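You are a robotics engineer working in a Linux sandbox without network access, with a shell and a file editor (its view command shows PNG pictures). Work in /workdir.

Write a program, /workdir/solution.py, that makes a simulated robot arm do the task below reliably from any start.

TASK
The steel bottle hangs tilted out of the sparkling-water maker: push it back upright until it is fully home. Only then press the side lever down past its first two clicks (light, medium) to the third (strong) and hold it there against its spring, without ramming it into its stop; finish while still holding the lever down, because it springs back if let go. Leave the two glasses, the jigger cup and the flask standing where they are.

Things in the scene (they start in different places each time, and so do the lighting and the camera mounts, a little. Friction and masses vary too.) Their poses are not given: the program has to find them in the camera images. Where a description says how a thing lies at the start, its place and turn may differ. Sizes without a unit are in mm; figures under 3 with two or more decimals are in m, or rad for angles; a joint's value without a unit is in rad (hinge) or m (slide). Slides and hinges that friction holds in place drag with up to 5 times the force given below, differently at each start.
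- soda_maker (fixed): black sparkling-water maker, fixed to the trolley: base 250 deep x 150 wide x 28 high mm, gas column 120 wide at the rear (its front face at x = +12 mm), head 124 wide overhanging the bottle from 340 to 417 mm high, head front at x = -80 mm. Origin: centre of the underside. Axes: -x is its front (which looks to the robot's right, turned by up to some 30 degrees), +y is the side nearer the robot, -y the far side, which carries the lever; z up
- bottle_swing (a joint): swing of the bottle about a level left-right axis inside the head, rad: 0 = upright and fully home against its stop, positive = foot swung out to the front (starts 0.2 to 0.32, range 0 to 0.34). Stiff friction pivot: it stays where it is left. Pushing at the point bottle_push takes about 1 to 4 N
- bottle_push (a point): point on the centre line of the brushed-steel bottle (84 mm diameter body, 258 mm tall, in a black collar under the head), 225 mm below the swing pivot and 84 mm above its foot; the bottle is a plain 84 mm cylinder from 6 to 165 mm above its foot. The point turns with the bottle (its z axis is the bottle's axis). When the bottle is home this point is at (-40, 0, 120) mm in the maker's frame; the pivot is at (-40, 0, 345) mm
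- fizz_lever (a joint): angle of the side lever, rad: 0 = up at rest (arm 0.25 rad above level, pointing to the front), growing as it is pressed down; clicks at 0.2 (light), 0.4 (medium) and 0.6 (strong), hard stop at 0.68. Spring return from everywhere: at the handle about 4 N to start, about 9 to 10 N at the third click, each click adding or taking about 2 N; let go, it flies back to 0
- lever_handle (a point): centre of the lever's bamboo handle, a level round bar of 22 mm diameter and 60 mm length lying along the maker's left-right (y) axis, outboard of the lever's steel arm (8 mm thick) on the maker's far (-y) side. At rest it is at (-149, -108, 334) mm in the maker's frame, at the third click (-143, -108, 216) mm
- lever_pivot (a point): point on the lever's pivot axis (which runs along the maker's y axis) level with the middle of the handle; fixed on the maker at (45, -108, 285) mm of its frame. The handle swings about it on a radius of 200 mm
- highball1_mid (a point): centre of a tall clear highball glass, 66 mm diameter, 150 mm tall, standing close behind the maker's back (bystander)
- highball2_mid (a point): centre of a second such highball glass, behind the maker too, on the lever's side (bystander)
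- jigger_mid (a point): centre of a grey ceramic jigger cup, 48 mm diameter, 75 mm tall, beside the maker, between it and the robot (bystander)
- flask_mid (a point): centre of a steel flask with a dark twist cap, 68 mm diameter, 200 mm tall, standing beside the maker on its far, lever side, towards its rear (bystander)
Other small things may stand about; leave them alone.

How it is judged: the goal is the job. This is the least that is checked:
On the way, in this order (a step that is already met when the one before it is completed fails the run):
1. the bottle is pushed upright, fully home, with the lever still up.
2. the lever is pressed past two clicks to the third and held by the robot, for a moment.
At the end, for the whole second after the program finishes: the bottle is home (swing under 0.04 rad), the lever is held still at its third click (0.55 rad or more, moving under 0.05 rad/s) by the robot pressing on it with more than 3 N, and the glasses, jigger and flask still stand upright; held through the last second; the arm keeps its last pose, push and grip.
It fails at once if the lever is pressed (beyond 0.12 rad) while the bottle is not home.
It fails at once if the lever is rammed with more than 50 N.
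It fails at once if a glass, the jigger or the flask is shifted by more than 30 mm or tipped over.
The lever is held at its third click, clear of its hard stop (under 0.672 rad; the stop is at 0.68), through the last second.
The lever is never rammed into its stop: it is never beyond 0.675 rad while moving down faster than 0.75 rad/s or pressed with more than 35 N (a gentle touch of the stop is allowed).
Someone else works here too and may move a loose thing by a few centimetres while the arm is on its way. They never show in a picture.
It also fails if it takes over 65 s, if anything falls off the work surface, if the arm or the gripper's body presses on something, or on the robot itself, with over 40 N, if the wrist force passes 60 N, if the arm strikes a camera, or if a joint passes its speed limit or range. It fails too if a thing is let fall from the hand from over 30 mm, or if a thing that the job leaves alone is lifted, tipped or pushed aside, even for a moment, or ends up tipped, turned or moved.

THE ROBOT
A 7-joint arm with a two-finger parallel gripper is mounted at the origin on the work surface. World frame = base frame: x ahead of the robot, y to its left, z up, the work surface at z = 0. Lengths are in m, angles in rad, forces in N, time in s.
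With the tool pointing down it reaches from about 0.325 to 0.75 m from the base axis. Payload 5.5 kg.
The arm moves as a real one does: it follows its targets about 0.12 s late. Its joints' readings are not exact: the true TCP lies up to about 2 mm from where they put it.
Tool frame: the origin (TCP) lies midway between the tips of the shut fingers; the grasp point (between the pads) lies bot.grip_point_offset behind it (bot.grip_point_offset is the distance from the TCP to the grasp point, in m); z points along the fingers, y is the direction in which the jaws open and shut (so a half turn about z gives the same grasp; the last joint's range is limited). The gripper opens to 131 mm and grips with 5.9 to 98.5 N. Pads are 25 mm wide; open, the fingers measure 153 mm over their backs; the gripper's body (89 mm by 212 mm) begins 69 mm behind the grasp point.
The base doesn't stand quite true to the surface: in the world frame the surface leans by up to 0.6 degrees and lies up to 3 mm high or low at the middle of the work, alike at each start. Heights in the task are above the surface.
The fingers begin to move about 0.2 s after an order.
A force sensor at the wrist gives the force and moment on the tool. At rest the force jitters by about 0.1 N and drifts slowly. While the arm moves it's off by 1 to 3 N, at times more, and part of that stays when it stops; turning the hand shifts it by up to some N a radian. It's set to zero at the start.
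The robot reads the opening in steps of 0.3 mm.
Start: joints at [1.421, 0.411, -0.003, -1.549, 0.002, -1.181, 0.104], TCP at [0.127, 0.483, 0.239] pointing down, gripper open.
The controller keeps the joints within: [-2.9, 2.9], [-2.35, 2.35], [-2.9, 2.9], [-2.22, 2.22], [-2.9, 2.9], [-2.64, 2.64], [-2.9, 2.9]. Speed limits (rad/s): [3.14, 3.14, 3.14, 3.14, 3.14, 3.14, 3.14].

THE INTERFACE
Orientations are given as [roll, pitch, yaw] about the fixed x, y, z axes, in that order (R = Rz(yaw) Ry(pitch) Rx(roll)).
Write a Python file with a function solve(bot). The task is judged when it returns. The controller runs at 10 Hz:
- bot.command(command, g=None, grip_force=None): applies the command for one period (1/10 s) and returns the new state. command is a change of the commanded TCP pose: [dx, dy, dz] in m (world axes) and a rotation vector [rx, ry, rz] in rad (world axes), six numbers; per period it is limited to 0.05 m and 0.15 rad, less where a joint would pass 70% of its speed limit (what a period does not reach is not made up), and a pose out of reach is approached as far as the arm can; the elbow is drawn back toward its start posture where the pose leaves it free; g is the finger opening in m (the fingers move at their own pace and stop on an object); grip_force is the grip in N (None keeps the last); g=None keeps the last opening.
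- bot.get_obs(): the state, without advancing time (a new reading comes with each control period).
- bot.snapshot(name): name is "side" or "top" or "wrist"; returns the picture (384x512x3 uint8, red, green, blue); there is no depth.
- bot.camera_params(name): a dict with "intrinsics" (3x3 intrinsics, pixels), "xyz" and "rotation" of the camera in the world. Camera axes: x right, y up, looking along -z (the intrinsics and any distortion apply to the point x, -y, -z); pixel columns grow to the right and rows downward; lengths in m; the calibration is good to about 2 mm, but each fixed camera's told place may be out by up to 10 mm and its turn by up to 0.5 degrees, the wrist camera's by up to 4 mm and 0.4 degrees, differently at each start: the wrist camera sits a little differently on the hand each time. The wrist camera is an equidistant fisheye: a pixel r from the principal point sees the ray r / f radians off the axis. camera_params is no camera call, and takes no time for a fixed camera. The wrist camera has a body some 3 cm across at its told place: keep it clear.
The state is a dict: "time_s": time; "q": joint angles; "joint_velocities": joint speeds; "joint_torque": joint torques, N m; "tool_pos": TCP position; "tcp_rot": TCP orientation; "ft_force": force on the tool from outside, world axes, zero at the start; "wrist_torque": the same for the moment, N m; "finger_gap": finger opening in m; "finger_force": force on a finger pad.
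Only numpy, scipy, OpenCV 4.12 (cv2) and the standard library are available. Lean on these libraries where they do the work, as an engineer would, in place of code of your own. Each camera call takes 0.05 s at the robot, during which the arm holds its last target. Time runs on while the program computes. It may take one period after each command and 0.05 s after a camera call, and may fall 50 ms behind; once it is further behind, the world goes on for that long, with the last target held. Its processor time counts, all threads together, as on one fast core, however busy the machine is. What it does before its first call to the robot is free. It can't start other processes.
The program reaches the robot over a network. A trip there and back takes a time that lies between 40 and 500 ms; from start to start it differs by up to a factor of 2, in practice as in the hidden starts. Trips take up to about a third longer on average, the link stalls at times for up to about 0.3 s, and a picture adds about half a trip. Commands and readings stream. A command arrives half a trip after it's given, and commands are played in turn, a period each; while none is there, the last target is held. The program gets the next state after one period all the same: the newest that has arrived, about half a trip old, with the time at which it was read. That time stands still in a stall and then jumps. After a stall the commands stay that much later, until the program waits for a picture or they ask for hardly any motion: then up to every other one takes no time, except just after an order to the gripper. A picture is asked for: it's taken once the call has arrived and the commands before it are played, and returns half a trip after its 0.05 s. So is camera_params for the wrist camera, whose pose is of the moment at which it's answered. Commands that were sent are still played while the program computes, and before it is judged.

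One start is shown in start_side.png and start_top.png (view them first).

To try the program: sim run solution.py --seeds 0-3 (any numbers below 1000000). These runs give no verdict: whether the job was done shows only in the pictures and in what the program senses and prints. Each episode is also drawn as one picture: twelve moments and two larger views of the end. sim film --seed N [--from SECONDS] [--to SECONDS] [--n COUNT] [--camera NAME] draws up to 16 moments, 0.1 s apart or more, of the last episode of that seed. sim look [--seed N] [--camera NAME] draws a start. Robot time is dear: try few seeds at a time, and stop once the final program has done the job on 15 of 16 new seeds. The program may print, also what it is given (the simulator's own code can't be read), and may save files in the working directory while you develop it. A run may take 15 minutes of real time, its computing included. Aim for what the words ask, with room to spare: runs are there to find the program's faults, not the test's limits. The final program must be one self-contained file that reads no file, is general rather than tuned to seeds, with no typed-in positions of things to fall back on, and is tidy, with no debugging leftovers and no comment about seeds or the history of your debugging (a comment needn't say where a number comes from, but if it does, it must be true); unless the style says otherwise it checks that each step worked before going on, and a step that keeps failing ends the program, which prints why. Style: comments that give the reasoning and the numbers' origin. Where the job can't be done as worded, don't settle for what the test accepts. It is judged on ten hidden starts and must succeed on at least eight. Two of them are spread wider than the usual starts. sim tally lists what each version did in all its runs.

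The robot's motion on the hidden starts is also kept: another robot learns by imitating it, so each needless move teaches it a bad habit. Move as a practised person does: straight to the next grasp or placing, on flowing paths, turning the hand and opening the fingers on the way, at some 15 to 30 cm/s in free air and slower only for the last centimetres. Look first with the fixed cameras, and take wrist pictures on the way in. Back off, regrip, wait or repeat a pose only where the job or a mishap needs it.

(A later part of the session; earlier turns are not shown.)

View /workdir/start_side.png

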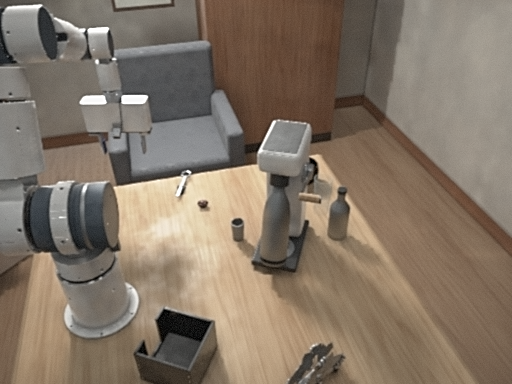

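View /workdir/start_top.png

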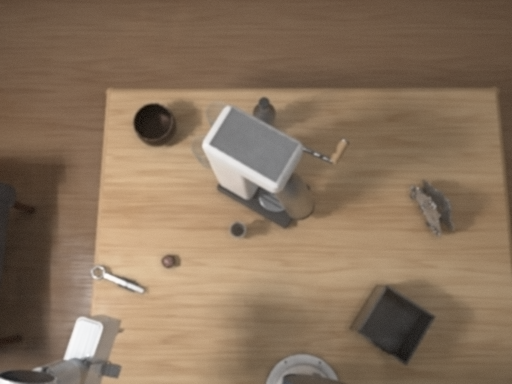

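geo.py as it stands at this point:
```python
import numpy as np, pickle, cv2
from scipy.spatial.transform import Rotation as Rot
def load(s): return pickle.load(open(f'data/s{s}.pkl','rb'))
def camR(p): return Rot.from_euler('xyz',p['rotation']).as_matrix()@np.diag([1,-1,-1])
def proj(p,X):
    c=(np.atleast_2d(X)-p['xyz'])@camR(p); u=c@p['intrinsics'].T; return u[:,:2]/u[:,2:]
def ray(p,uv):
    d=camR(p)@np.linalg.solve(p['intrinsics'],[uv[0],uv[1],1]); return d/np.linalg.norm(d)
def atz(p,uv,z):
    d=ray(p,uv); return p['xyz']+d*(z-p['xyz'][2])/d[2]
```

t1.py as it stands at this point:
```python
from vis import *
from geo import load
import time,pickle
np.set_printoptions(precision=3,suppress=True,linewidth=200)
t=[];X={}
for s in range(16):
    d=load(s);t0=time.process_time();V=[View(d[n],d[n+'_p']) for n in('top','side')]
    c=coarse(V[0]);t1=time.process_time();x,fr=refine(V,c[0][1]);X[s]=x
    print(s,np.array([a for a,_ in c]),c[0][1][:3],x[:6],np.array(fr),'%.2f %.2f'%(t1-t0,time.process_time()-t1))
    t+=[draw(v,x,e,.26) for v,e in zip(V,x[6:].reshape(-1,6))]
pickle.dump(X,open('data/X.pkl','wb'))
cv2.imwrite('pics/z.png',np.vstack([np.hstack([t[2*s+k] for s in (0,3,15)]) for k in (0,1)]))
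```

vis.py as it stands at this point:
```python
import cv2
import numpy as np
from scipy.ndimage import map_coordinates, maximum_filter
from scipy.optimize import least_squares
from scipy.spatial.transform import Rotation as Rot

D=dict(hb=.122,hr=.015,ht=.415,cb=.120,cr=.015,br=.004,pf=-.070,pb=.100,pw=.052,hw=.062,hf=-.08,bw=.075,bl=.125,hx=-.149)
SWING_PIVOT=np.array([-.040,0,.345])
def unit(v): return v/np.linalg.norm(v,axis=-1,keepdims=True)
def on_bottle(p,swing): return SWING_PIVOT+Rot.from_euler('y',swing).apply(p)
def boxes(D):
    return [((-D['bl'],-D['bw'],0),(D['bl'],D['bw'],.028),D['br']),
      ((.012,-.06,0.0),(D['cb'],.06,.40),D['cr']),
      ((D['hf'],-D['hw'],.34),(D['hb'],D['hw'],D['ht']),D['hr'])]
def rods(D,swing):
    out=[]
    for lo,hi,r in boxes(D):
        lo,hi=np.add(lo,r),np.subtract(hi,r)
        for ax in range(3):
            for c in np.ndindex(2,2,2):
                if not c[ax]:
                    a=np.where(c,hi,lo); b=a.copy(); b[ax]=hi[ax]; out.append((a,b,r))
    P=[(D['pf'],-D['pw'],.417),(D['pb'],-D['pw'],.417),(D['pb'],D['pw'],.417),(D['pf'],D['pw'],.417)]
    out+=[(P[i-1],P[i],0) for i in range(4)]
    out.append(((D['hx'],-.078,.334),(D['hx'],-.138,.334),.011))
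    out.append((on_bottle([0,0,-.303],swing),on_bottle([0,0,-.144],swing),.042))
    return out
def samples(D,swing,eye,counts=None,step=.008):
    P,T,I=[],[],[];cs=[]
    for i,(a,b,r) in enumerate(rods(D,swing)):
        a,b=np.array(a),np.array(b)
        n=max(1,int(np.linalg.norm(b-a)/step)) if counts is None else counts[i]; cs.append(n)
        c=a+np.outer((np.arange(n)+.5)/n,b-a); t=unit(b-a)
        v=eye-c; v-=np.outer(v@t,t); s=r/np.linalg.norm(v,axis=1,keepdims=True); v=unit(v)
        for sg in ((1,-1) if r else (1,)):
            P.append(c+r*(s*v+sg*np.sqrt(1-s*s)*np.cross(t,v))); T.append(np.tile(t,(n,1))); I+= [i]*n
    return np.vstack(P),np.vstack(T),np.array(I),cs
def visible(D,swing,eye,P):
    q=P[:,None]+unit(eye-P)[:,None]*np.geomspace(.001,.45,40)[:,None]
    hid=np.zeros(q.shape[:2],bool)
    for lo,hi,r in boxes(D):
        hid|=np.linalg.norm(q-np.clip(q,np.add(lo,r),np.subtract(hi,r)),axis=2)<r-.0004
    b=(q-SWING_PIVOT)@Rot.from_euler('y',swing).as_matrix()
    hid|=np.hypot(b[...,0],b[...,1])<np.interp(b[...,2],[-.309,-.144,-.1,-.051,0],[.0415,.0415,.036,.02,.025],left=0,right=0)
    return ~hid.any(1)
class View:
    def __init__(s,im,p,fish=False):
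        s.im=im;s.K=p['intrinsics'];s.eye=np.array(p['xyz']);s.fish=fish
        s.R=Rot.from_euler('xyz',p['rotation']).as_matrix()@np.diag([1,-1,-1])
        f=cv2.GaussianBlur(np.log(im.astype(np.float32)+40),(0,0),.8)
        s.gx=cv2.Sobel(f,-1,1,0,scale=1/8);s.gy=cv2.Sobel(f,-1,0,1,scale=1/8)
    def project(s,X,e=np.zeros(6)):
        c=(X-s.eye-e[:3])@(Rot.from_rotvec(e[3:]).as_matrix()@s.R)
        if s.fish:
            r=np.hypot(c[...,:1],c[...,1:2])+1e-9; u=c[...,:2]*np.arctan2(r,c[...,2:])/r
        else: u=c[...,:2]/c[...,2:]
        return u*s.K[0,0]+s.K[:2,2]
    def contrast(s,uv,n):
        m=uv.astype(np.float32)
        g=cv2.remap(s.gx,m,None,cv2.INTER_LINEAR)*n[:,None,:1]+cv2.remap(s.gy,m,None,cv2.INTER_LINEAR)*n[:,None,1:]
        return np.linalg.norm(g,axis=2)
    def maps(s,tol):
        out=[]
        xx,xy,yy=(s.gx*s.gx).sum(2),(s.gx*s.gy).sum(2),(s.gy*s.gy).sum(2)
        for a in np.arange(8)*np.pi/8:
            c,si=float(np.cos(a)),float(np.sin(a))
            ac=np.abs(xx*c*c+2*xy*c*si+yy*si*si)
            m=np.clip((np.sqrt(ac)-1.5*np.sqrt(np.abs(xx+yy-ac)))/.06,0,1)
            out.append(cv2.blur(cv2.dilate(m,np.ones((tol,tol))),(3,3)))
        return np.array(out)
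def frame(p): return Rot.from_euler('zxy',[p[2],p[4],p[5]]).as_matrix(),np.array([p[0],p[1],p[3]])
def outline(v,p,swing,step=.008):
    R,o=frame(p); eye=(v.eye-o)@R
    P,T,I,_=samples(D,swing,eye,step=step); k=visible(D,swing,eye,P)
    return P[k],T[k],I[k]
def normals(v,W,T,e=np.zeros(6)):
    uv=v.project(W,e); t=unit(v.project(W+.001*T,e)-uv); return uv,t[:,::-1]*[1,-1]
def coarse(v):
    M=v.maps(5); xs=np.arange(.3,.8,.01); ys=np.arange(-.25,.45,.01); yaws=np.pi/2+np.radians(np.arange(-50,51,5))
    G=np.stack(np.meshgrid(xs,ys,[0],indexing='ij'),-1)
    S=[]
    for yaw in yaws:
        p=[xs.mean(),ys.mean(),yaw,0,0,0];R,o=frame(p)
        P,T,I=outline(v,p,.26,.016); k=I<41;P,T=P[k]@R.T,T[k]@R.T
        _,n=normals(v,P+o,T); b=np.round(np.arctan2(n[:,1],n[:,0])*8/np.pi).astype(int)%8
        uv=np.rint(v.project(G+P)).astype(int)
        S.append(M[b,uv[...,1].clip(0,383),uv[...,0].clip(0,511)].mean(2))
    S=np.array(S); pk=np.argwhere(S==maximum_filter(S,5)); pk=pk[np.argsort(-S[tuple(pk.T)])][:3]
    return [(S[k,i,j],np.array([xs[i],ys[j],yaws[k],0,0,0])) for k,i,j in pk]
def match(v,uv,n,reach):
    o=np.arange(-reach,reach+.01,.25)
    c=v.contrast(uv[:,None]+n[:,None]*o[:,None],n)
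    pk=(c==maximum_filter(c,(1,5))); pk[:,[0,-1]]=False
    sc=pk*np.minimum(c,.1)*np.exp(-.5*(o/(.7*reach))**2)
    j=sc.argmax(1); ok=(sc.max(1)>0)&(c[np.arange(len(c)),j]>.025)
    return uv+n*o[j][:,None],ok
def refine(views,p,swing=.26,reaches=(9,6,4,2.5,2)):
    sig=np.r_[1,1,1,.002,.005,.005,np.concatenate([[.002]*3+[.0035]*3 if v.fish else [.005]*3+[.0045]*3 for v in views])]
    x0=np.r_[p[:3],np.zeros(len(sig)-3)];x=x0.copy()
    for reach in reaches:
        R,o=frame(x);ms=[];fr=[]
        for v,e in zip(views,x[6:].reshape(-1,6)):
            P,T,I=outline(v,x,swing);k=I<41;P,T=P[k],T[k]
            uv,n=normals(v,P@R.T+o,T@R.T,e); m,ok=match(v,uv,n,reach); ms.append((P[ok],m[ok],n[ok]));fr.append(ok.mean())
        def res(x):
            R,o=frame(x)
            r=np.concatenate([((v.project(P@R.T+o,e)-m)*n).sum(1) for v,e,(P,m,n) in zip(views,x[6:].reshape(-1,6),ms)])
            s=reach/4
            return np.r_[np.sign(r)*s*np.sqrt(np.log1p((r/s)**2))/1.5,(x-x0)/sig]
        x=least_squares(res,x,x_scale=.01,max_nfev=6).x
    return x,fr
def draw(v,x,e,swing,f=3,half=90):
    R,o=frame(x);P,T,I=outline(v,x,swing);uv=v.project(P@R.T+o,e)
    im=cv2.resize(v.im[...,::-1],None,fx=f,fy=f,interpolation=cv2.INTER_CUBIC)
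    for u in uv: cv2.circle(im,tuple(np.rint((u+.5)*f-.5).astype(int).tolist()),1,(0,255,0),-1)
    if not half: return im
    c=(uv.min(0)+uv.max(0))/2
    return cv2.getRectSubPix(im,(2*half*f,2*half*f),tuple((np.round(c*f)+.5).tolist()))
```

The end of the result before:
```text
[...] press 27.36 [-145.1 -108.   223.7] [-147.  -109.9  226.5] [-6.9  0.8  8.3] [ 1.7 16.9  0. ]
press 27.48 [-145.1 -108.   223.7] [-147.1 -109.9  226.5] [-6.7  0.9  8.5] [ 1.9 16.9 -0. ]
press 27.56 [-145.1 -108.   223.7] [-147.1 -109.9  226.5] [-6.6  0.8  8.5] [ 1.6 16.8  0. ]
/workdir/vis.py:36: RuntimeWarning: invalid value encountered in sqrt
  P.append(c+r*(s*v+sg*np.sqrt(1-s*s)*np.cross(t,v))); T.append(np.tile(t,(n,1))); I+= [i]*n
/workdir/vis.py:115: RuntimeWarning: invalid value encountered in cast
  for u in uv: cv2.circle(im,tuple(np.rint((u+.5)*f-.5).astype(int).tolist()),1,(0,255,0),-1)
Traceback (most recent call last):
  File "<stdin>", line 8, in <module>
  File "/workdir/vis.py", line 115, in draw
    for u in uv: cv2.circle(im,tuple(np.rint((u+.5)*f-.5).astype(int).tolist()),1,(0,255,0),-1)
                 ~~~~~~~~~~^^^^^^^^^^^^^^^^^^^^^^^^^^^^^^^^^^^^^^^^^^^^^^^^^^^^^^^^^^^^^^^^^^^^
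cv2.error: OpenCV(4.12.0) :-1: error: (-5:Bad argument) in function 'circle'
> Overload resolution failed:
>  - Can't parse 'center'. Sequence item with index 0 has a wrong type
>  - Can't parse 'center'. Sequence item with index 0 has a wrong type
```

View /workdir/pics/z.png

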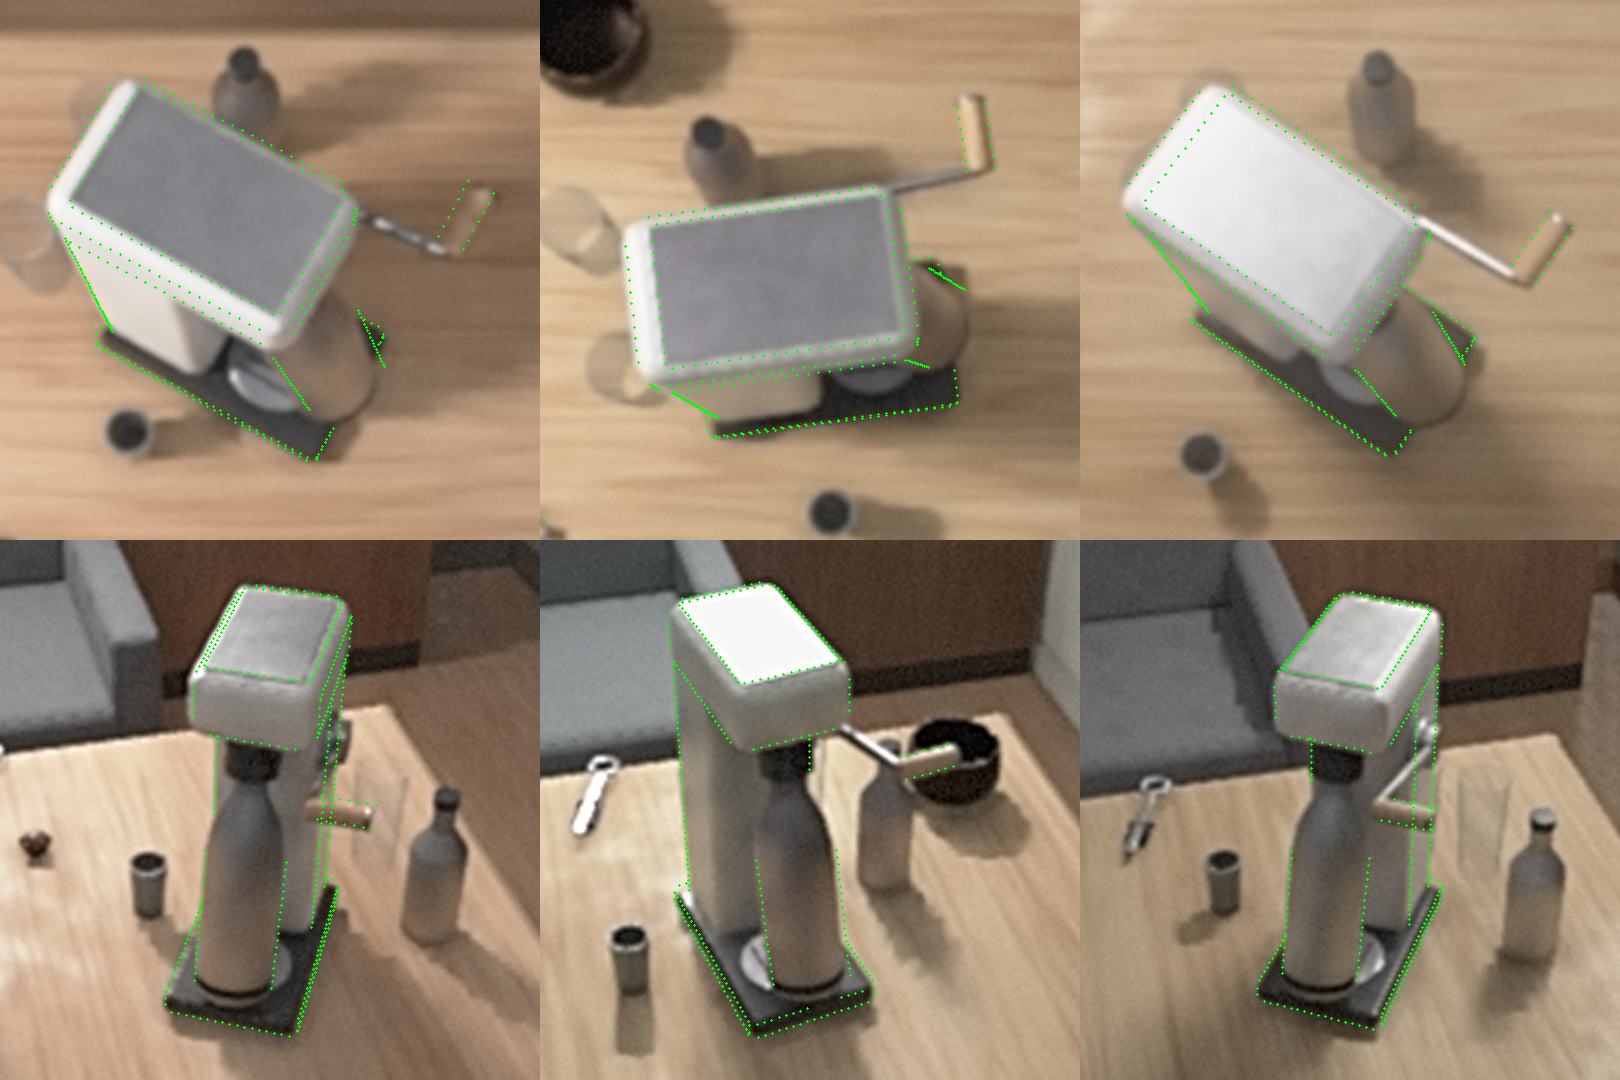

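```bash
cd /workdir; sed -i 's/np.sqrt(1-s\*s)/np.sqrt(np.maximum(1-s*s,0))/' vis.py; python3 - <<'E'
from vis import *
import pickle
np.set_printoptions(precision=4,suppress=True,linewidth=200)
log,pics,x=pickle.load(open('data/r6.pkl','rb'))
t=[draw(View(im,p,True),x,np.zeros(6),.26 if tag in('transit','pre') else 0,2,0) for n,im,p,o,tag in pics if n=='wrist']
cv2.imwrite('pics/z.png',np.vstack([np.hstack(t[:2]),np.hstack(t[2:4])]))
Q=np.array([l[3]['q'] for l in log]);P=np.array([l[3]['tool_pos'] for l in log]);RR=Rot.from_euler('xyz',[l[3]['tcp_rot'] for l in log])
print(Q[::12])
import itertools
best=[]
for sg in itertools.product((1,-1),repeat=7):
    R=Rot.identity();Rs=[]
    for i in range(7): R=R*Rot.from_euler('zy'[i%2],sg[i]*Q[:,i]);Rs.append(R)
    E=R.inv()*RR; best.append(((E*E.mean().inv()).magnitude().max(),sg,E.mean().as_rotvec(),Rs))
best.sort(key=lambda b:b[0])
for b in best[:4]:
    Rs=b[3];A=np.concatenate([np.tile(np.eye(3)[:,2:],(len(Q),1,1))]+[Rs[i].as_matrix()[:,:,k:k+1] for i,k in((1,2),(3,2),(5,2),(1,1),(3,1),(5,1),(2,0),(3,0))],2).reshape(-1,9)
    s=np.linalg.lstsq(A,P.ravel())[0];print(b[:3],s,np.abs(A@s-P.ravel()).max())
for n,im,p,o,tag in pics:
    if n=='wrist':
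        R=Rot.from_euler('xyz',o['tcp_rot']);print(o['time_s'],R.inv().apply(p['xyz']-o['tool_pos']),(R.inv()*Rot.from_euler('xyz',p['rotation'])).as_euler('xyz'))
E
```

View /workdir/pics/z.png

```text
[[ 1.4207  0.4114 -0.0021 -1.5491  0.0027 -1.1811  0.1039]
 [ 1.2144  0.254  -0.0669 -1.5242  0.0508 -1.252  -0.206 ]
 [ 0.5437  0.0676 -0.3157 -1.4326  0.4046 -1.5006 -1.188 ]
 [-0.3241  0.4803 -0.2143 -1.3798  0.6786 -1.6094 -2.0941]
 [-0.5034  0.5586  0.0155 -1.3773  0.6227 -1.536  -2.1186]
 [-0.4975  0.7671  0.1777 -1.4178  0.578  -1.2451 -2.1284]
 [-0.4968  0.7231  0.2434 -1.4791  0.5622 -1.1914 -2.0747]
 [-0.4522  0.727   0.281  -1.5423  0.5773 -1.0891 -2.0514]
 [-0.4233  0.7271  0.2998 -1.5706  0.5873 -1.0396 -2.0328]
 [-0.419   0.7271  0.3078 -1.5777  0.5873 -1.028  -2.0263]
 [-0.4156  0.7262  0.3093 -1.582   0.5857 -1.019  -2.0212]
 [-0.4022  0.6479  0.2656 -1.5232  0.4805 -1.1092 -1.9259]
 [-0.3069  0.5598  0.28   -1.0142  0.0686 -1.5776 -1.5597]
 [-0.0266  0.6705  0.3991 -0.6985 -0.2509 -1.8029 -1.2655]
 [-0.0258  0.6647  0.3791 -0.7537 -0.2344 -1.7517 -1.2641]
 [-0.0243  0.6597  0.3412 -0.83   -0.2094 -1.6762 -1.2726]
 [-0.0219  0.6598  0.3074 -0.8971 -0.188  -1.6029 -1.2819]
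 [-0.0145  0.6658  0.2774 -0.9544 -0.1736 -1.5368 -1.2865]
 [-0.0024  0.677   0.2541 -1.0034 -0.1615 -1.4733 -1.2868]
 [ 0.0131  0.6921  0.2345 -1.0458 -0.1531 -1.4139 -1.2833]]
(np.float64(9.92982094106519e-16), (1, 1, 1, -1, 1, -1, 1), array([0.    , 0.    , 3.1416])) [ 0.3554  0.4363  0.3494  0.3842  0.1194 -0.0977 -0.0742 -0.      0.    ] 1.2212453270876722e-15
(np.float64(0.3545805555777332), (-1, -1, -1, 1, -1, 1, -1), array([-0.0545, -0.    ,  0.1641])) [ 1.0269 -1.6086  0.0047 -0.4173  0.4746 -0.3544 -0.0966 -0.2938  0.4175] 0.6900686941717356
(np.float64(0.5585496654565199), (1, -1, 1, 1, -1, 1, 1), array([ 0.4803, -0.1177, -2.8198])) [ 0.647  -0.6519 -0.0952  0.3151 -0.1823  0.42   -0.2274  0.1937  0.3832] 0.42454637696251923
(np.float64(0.7130143426021095), (1, -1, 1, 1, 1, 1, 1), array([-1.0633, -0.0015,  2.9562])) [ 0.5289 -1.1943  0.079  -0.4944 -0.5829  0.5598 -0.0112  0.1505  0.2708] 0.34836364918155355
6.2917 [ 0.0683  0.0027 -0.1812] [ 2.9087 -0.0005  1.5707]
8.4 [ 0.0683  0.0027 -0.1812] [ 2.9087 -0.0005  1.5707]
15.2 [ 0.0683  0.0027 -0.1812] [ 2.9087 -0.0005  1.5707]
19.15 [ 0.0683  0.0027 -0.1812] [ 2.9087 -0.0005  1.5708]
27.8833 [ 0.0683  0.0027 -0.1812] [ 2.9087 -0.0005  1.5707]
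```

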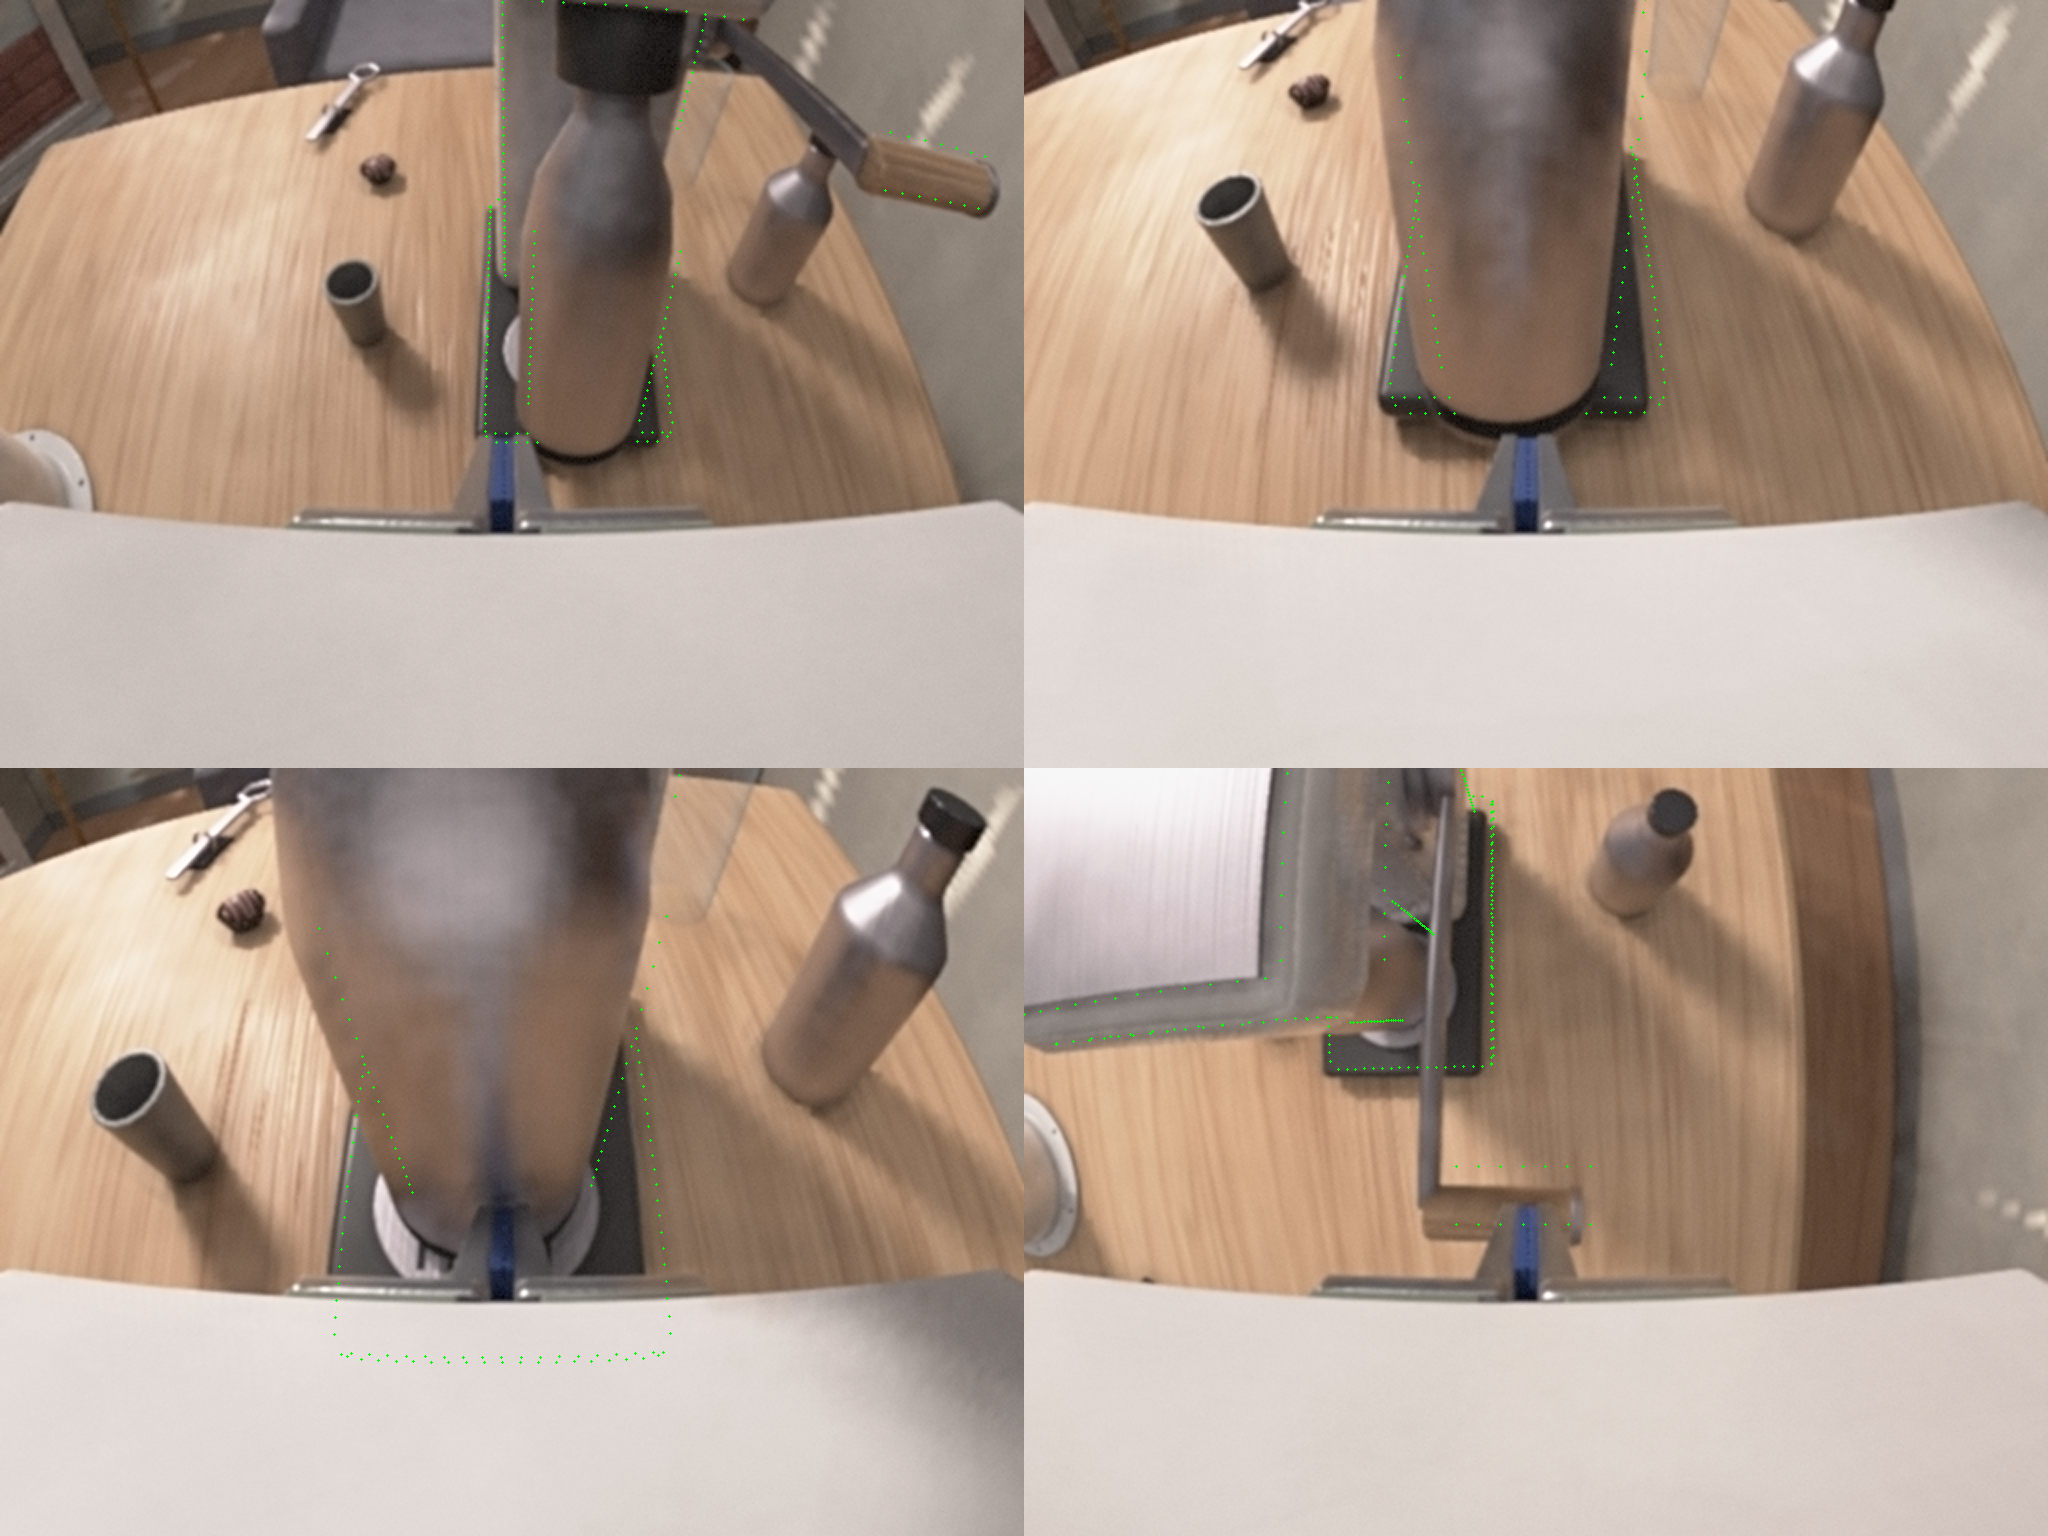

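```bash
cd /workdir; cat > dims.py <<'E'
import vis,pickle
from vis import *
from geo import load
np.set_printoptions(precision=4,suppress=True,linewidth=200)
X=pickle.load(open('data/X.pkl','rb'))
keys=['hb','hr','ht','cb','cr','br','pf','pb','pw']
VV={s:[View(load(s)[n],load(s)[n+'_p']) for n in('top','side')] for s in X}
sig=np.r_[1,1,1,.002,.005,.005,([.005]*3+[.0045]*3)*2]
def onsurf(P,I):
    k=np.ones(len(P),bool)
    for lo,hi,r in boxes(D): k&=np.linalg.norm(P-np.clip(P,np.add(lo,r),np.subtract(hi,r)),axis=1)>r-1e-7
    return k
for it in range(5):
    Hs=np.eye(len(keys))/.005**2;gs=np.zeros(len(keys));rr=[];II=[]
    for s,V in VV.items():
        x,fr=refine(V,X[s],reaches=(9,6,4,3,2,2));X[s]=x;ms=[];R,o=frame(x)
        for v,e in zip(V,x[6:].reshape(-1,6)):
            eye=(v.eye-o)@R;P,T,I,cs=samples(D,.26,eye);k=visible(D,.26,eye,P)&(I<41)&onsurf(P,I)
            uv,n=normals(v,P@R.T+o,T@R.T,e);m,ok=match(v,uv,n,2.5);k&=ok;ms.append((eye,cs,k,m[k],n[k]));II.append(I[k]+100*(v is V[1]))
        def pts(d): return [samples({**D,**dict(zip(keys,d))},.26,eye,cs)[0][k] for eye,cs,k,m,n in ms]
        def res(x,Ps):
            R,o=frame(x);return np.concatenate([((v.project(P@R.T+o,e)-m[3])*m[4]).sum(1) for v,e,P,m in zip(V,x[6:].reshape(-1,6),Ps,ms)])
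        d=np.array([D[k] for k in keys]);Ps=pts(d);r=res(x,Ps);w=1/np.sqrt(1+(r/.7)**2);rr.append(r)
        A=np.array([(res(x+h,Ps)-r)/1e-5 for h in np.eye(18)*1e-5]).T*w[:,None];B=np.array([(res(x,pts(d+h))-r)/1e-5 for h in np.eye(len(d))*1e-5]).T*w[:,None]
        Ai=np.linalg.inv(A.T@A+np.diag(1/sig**2));Hs+=B.T@B-B.T@A@Ai@A.T@B;gs+=B.T@(r*w)-B.T@A@Ai@A.T@(r*w)
    d-=np.linalg.solve(Hs,gs);d[5]=max(d[5],.001);D.update(zip(keys,d));print(dict(zip(keys,d.round(4).tolist())),np.median(np.abs(np.concatenate(rr))))
A=np.array(list(X.values()));print(A.mean(0),A.std(0),sep='\n')
rr=np.concatenate(rr);II=np.concatenate(II)
for i in np.unique(II): print(i,(II==i).sum(),np.median(rr[II==i]).round(2),rr[II==i].std().round(2),end=' | ')
E
OMP_NUM_THREADS=1 python3 dims.py
```

```text
{'hb': 0.1235, 'hr': 0.0142, 'ht': 0.4124, 'cb': 0.125, 'cr': 0.0173, 'br': 0.0089, 'pf': -0.0705, 'pb': 0.1022, 'pw': 0.052} 0.5000000000000053
{'hb': 0.1245, 'hr': 0.0143, 'ht': 0.4113, 'cb': 0.1271, 'cr': 0.0178, 'br': 0.0114, 'pf': -0.0713, 'pb': 0.1034, 'pw': 0.052} 0.49999999999999173
{'hb': 0.1252, 'hr': 0.0145, 'ht': 0.4109, 'cb': 0.128, 'cr': 0.0178, 'br': 0.0128, 'pf': -0.0716, 'pb': 0.1041, 'pw': 0.052} 0.4999999999999879
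{'hb': 0.1255, 'hr': 0.0145, 'ht': 0.4107, 'cb': 0.1285, 'cr': 0.0177, 'br': 0.0132, 'pf': -0.0718, 'pb': 0.1044, 'pw': 0.052} 0.4999999999999869
{'hb': 0.1257, 'hr': 0.0145, 'ht': 0.4107, 'cb': 0.1287, 'cr': 0.0175, 'br': 0.0135, 'pf': -0.0719, 'pb': 0.1045, 'pw': 0.0521} 0.49999999999998634
[ 0.5137  0.171   1.3561  0.0003  0.0009  0.0055 -0.0011 -0.0005 -0.0008 -0.0006 -0.0021  0.0003  0.0011  0.0005 -0.0013 -0.0015 -0.0017 -0.0013]
[0.045  0.0568 0.2563 0.0005 0.0024 0.0026 0.0016 0.0015 0.0019 0.0018 0.0026 0.0008 0.0016 0.0015 0.0025 0.0024 0.0027 0.0015]
1 36 0.0 0.62 | 2 424 0.0 0.41 | 4 17 -0.25 0.74 | 5 42 -0.25 0.6 | 7 15 0.0 0.44 | 8 4 -0.12 0.37 | 9 12 0.25 0.36 | 11 16 0.12 0.49 | 19 110 0.0 0.33 | 21 59 0.0 0.33 | 23 527 0.0 0.69 | 25 343 -0.25 0.86 | 26 214 -0.38 1.12 | 28 107 0.25 0.37 | 29 60 0.0 0.4 | 31 175 0.0 0.48 | 32 44 -0.62 0.82 | 33 28 -0.25 0.69 | 35 69 0.25 0.93 | 36 177 0.0 0.6 | 37 328 0.63 1.22 | 38 191 0.0 0.68 | 39 323 -0.25 0.71 | 40 188 0.0 0.8 | 100 189 0.0 0.29 | 101 143 -0.5 0.82 | 102 189 0.0 0.47 | 103 163 0.0 0.64 | 104 239 -0.25 0.53 | 107 5 -1.0 0.24 | 108 9 -0.5 0.67 | 109 9 0.25 0.41 | 110 7 0.0 0.3 | 111 7 0.25 0.32 | 120 134 -0.75 1.13 | 121 146 0.25 0.64 | 122 242 0.0 0.79 | 123 277 -0.25 0.69 | 124 96 0.75 0.84 | 125 197 0.25 0.54 | 126 120 -0.25 1.01 | 127 195 0.25 0.47 | 128 175 -0.5 0.6 | 131 176 0.25 0.35 | 132 45 -0.25 0.96 | 133 44 0.0 0.76 | 134 34 -0.12 0.59 | 135 33 0.0 0.56 | 136 199 0.0 0.69 | 137 334 0.0 0.93 | 138 208 0.25 0.36 | 139 346 0.25 0.6 | 140 206 0.0 0.84 |
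```

```bash
cd /workdir; sed -i 's/np.log(im.astype(np.float32)+40)/im.astype(np.float32)\/(float(im.mean())+40)/' vis.py; cat >> dims.py <<'E'
t=[[draw(v,X[s],e,.26,5,78) for s in (2,3,10)  for v,e in [(VV[s][k],X[s][6+6*k:12+6*k])]] for k in (0,1)]
cv2.imwrite('pics/z.png',np.vstack([np.hstack(r) for r in t]))
E
OMP_NUM_THREADS=1 python3 dims.py
```

View /workdir/pics/z.png

```text
{'hb': 0.1234, 'hr': 0.0148, 'ht': 0.4128, 'cb': 0.1249, 'cr': 0.0177, 'br': 0.0085, 'pf': -0.0706, 'pb': 0.1024, 'pw': 0.052} 0.5000000000000037
{'hb': 0.1241, 'hr': 0.0149, 'ht': 0.4119, 'cb': 0.1266, 'cr': 0.0182, 'br': 0.0105, 'pf': -0.0713, 'pb': 0.1035, 'pw': 0.052} 0.49999999999999184
{'hb': 0.1247, 'hr': 0.0152, 'ht': 0.4115, 'cb': 0.1275, 'cr': 0.0183, 'br': 0.0117, 'pf': -0.0716, 'pb': 0.104, 'pw': 0.0519} 0.49999999999998257
{'hb': 0.1251, 'hr': 0.0154, 'ht': 0.4112, 'cb': 0.1279, 'cr': 0.0181, 'br': 0.0119, 'pf': -0.0718, 'pb': 0.1043, 'pw': 0.0518} 0.4999999999999857
{'hb': 0.1253, 'hr': 0.0155, 'ht': 0.4112, 'cb': 0.1281, 'cr': 0.0178, 'br': 0.0122, 'pf': -0.0719, 'pb': 0.1045, 'pw': 0.0518} 0.4999999999999837
[ 0.5134  0.1712  1.3551  0.0004  0.0007  0.0058 -0.001  -0.0005 -0.0012 -0.0005 -0.0021  0.0002  0.001   0.0005 -0.0012 -0.0013 -0.0019 -0.0011]
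[0.0448 0.0568 0.2564 0.0005 0.0023 0.0023 0.0017 0.0014 0.0019 0.002  0.0025 0.0007 0.0017 0.0014 0.0023 0.0026 0.002  0.0017]
1 41 0.25 0.78 | 2 435 0.0 0.37 | 4 17 -0.25 0.74 | 5 44 -0.25 0.66 | 7 15 0.0 0.46 | 8 4 -0.12 0.57 | 9 12 0.0 0.41 | 11 15 0.0 0.45 | 19 90 0.0 0.37 | 21 59 0.0 0.28 | 23 552 0.0 0.68 | 25 329 -0.25 0.88 | 26 213 -0.25 1.05 | 28 108 0.25 0.42 | 29 60 0.0 0.51 | 31 176 0.0 0.4 | 32 47 -0.5 0.72 | 33 26 -0.63 0.53 | 35 67 0.0 0.9 | 36 176 0.0 0.57 | 37 330 0.62 1.17 | 38 177 0.0 0.68 | 39 330 -0.25 0.69 | 40 189 0.0 0.82 | 100 195 0.0 0.38 | 101 156 -0.25 0.75 | 102 195 0.0 0.52 | 103 171 -0.25 0.66 | 104 238 0.0 0.49 | 107 14 -0.75 0.26 | 108 9 -0.25 0.29 | 109 9 0.0 0.26 | 110 7 0.0 0.26 | 111 7 0.0 0.54 | 120 134 -0.62 1.07 | 121 147 0.25 0.64 | 122 243 0.0 0.81 | 123 284 -0.25 0.71 | 124 92 0.75 0.91 | 125 189 0.0 0.49 | 126 100 0.0 1.12 | 127 185 0.25 0.46 | 128 175 -0.5 0.58 | 131 176 0.25 0.33 | 132 44 -0.25 0.82 | 133 44 0.0 0.72 | 134 33 -0.25 0.55 | 135 31 0.0 0.53 | 136 185 0.0 0.66 | 137 339 0.0 0.87 | 138 192 0.0 0.39 | 139 348 0.25 0.61 | 140 204 0.0 0.75 |
```

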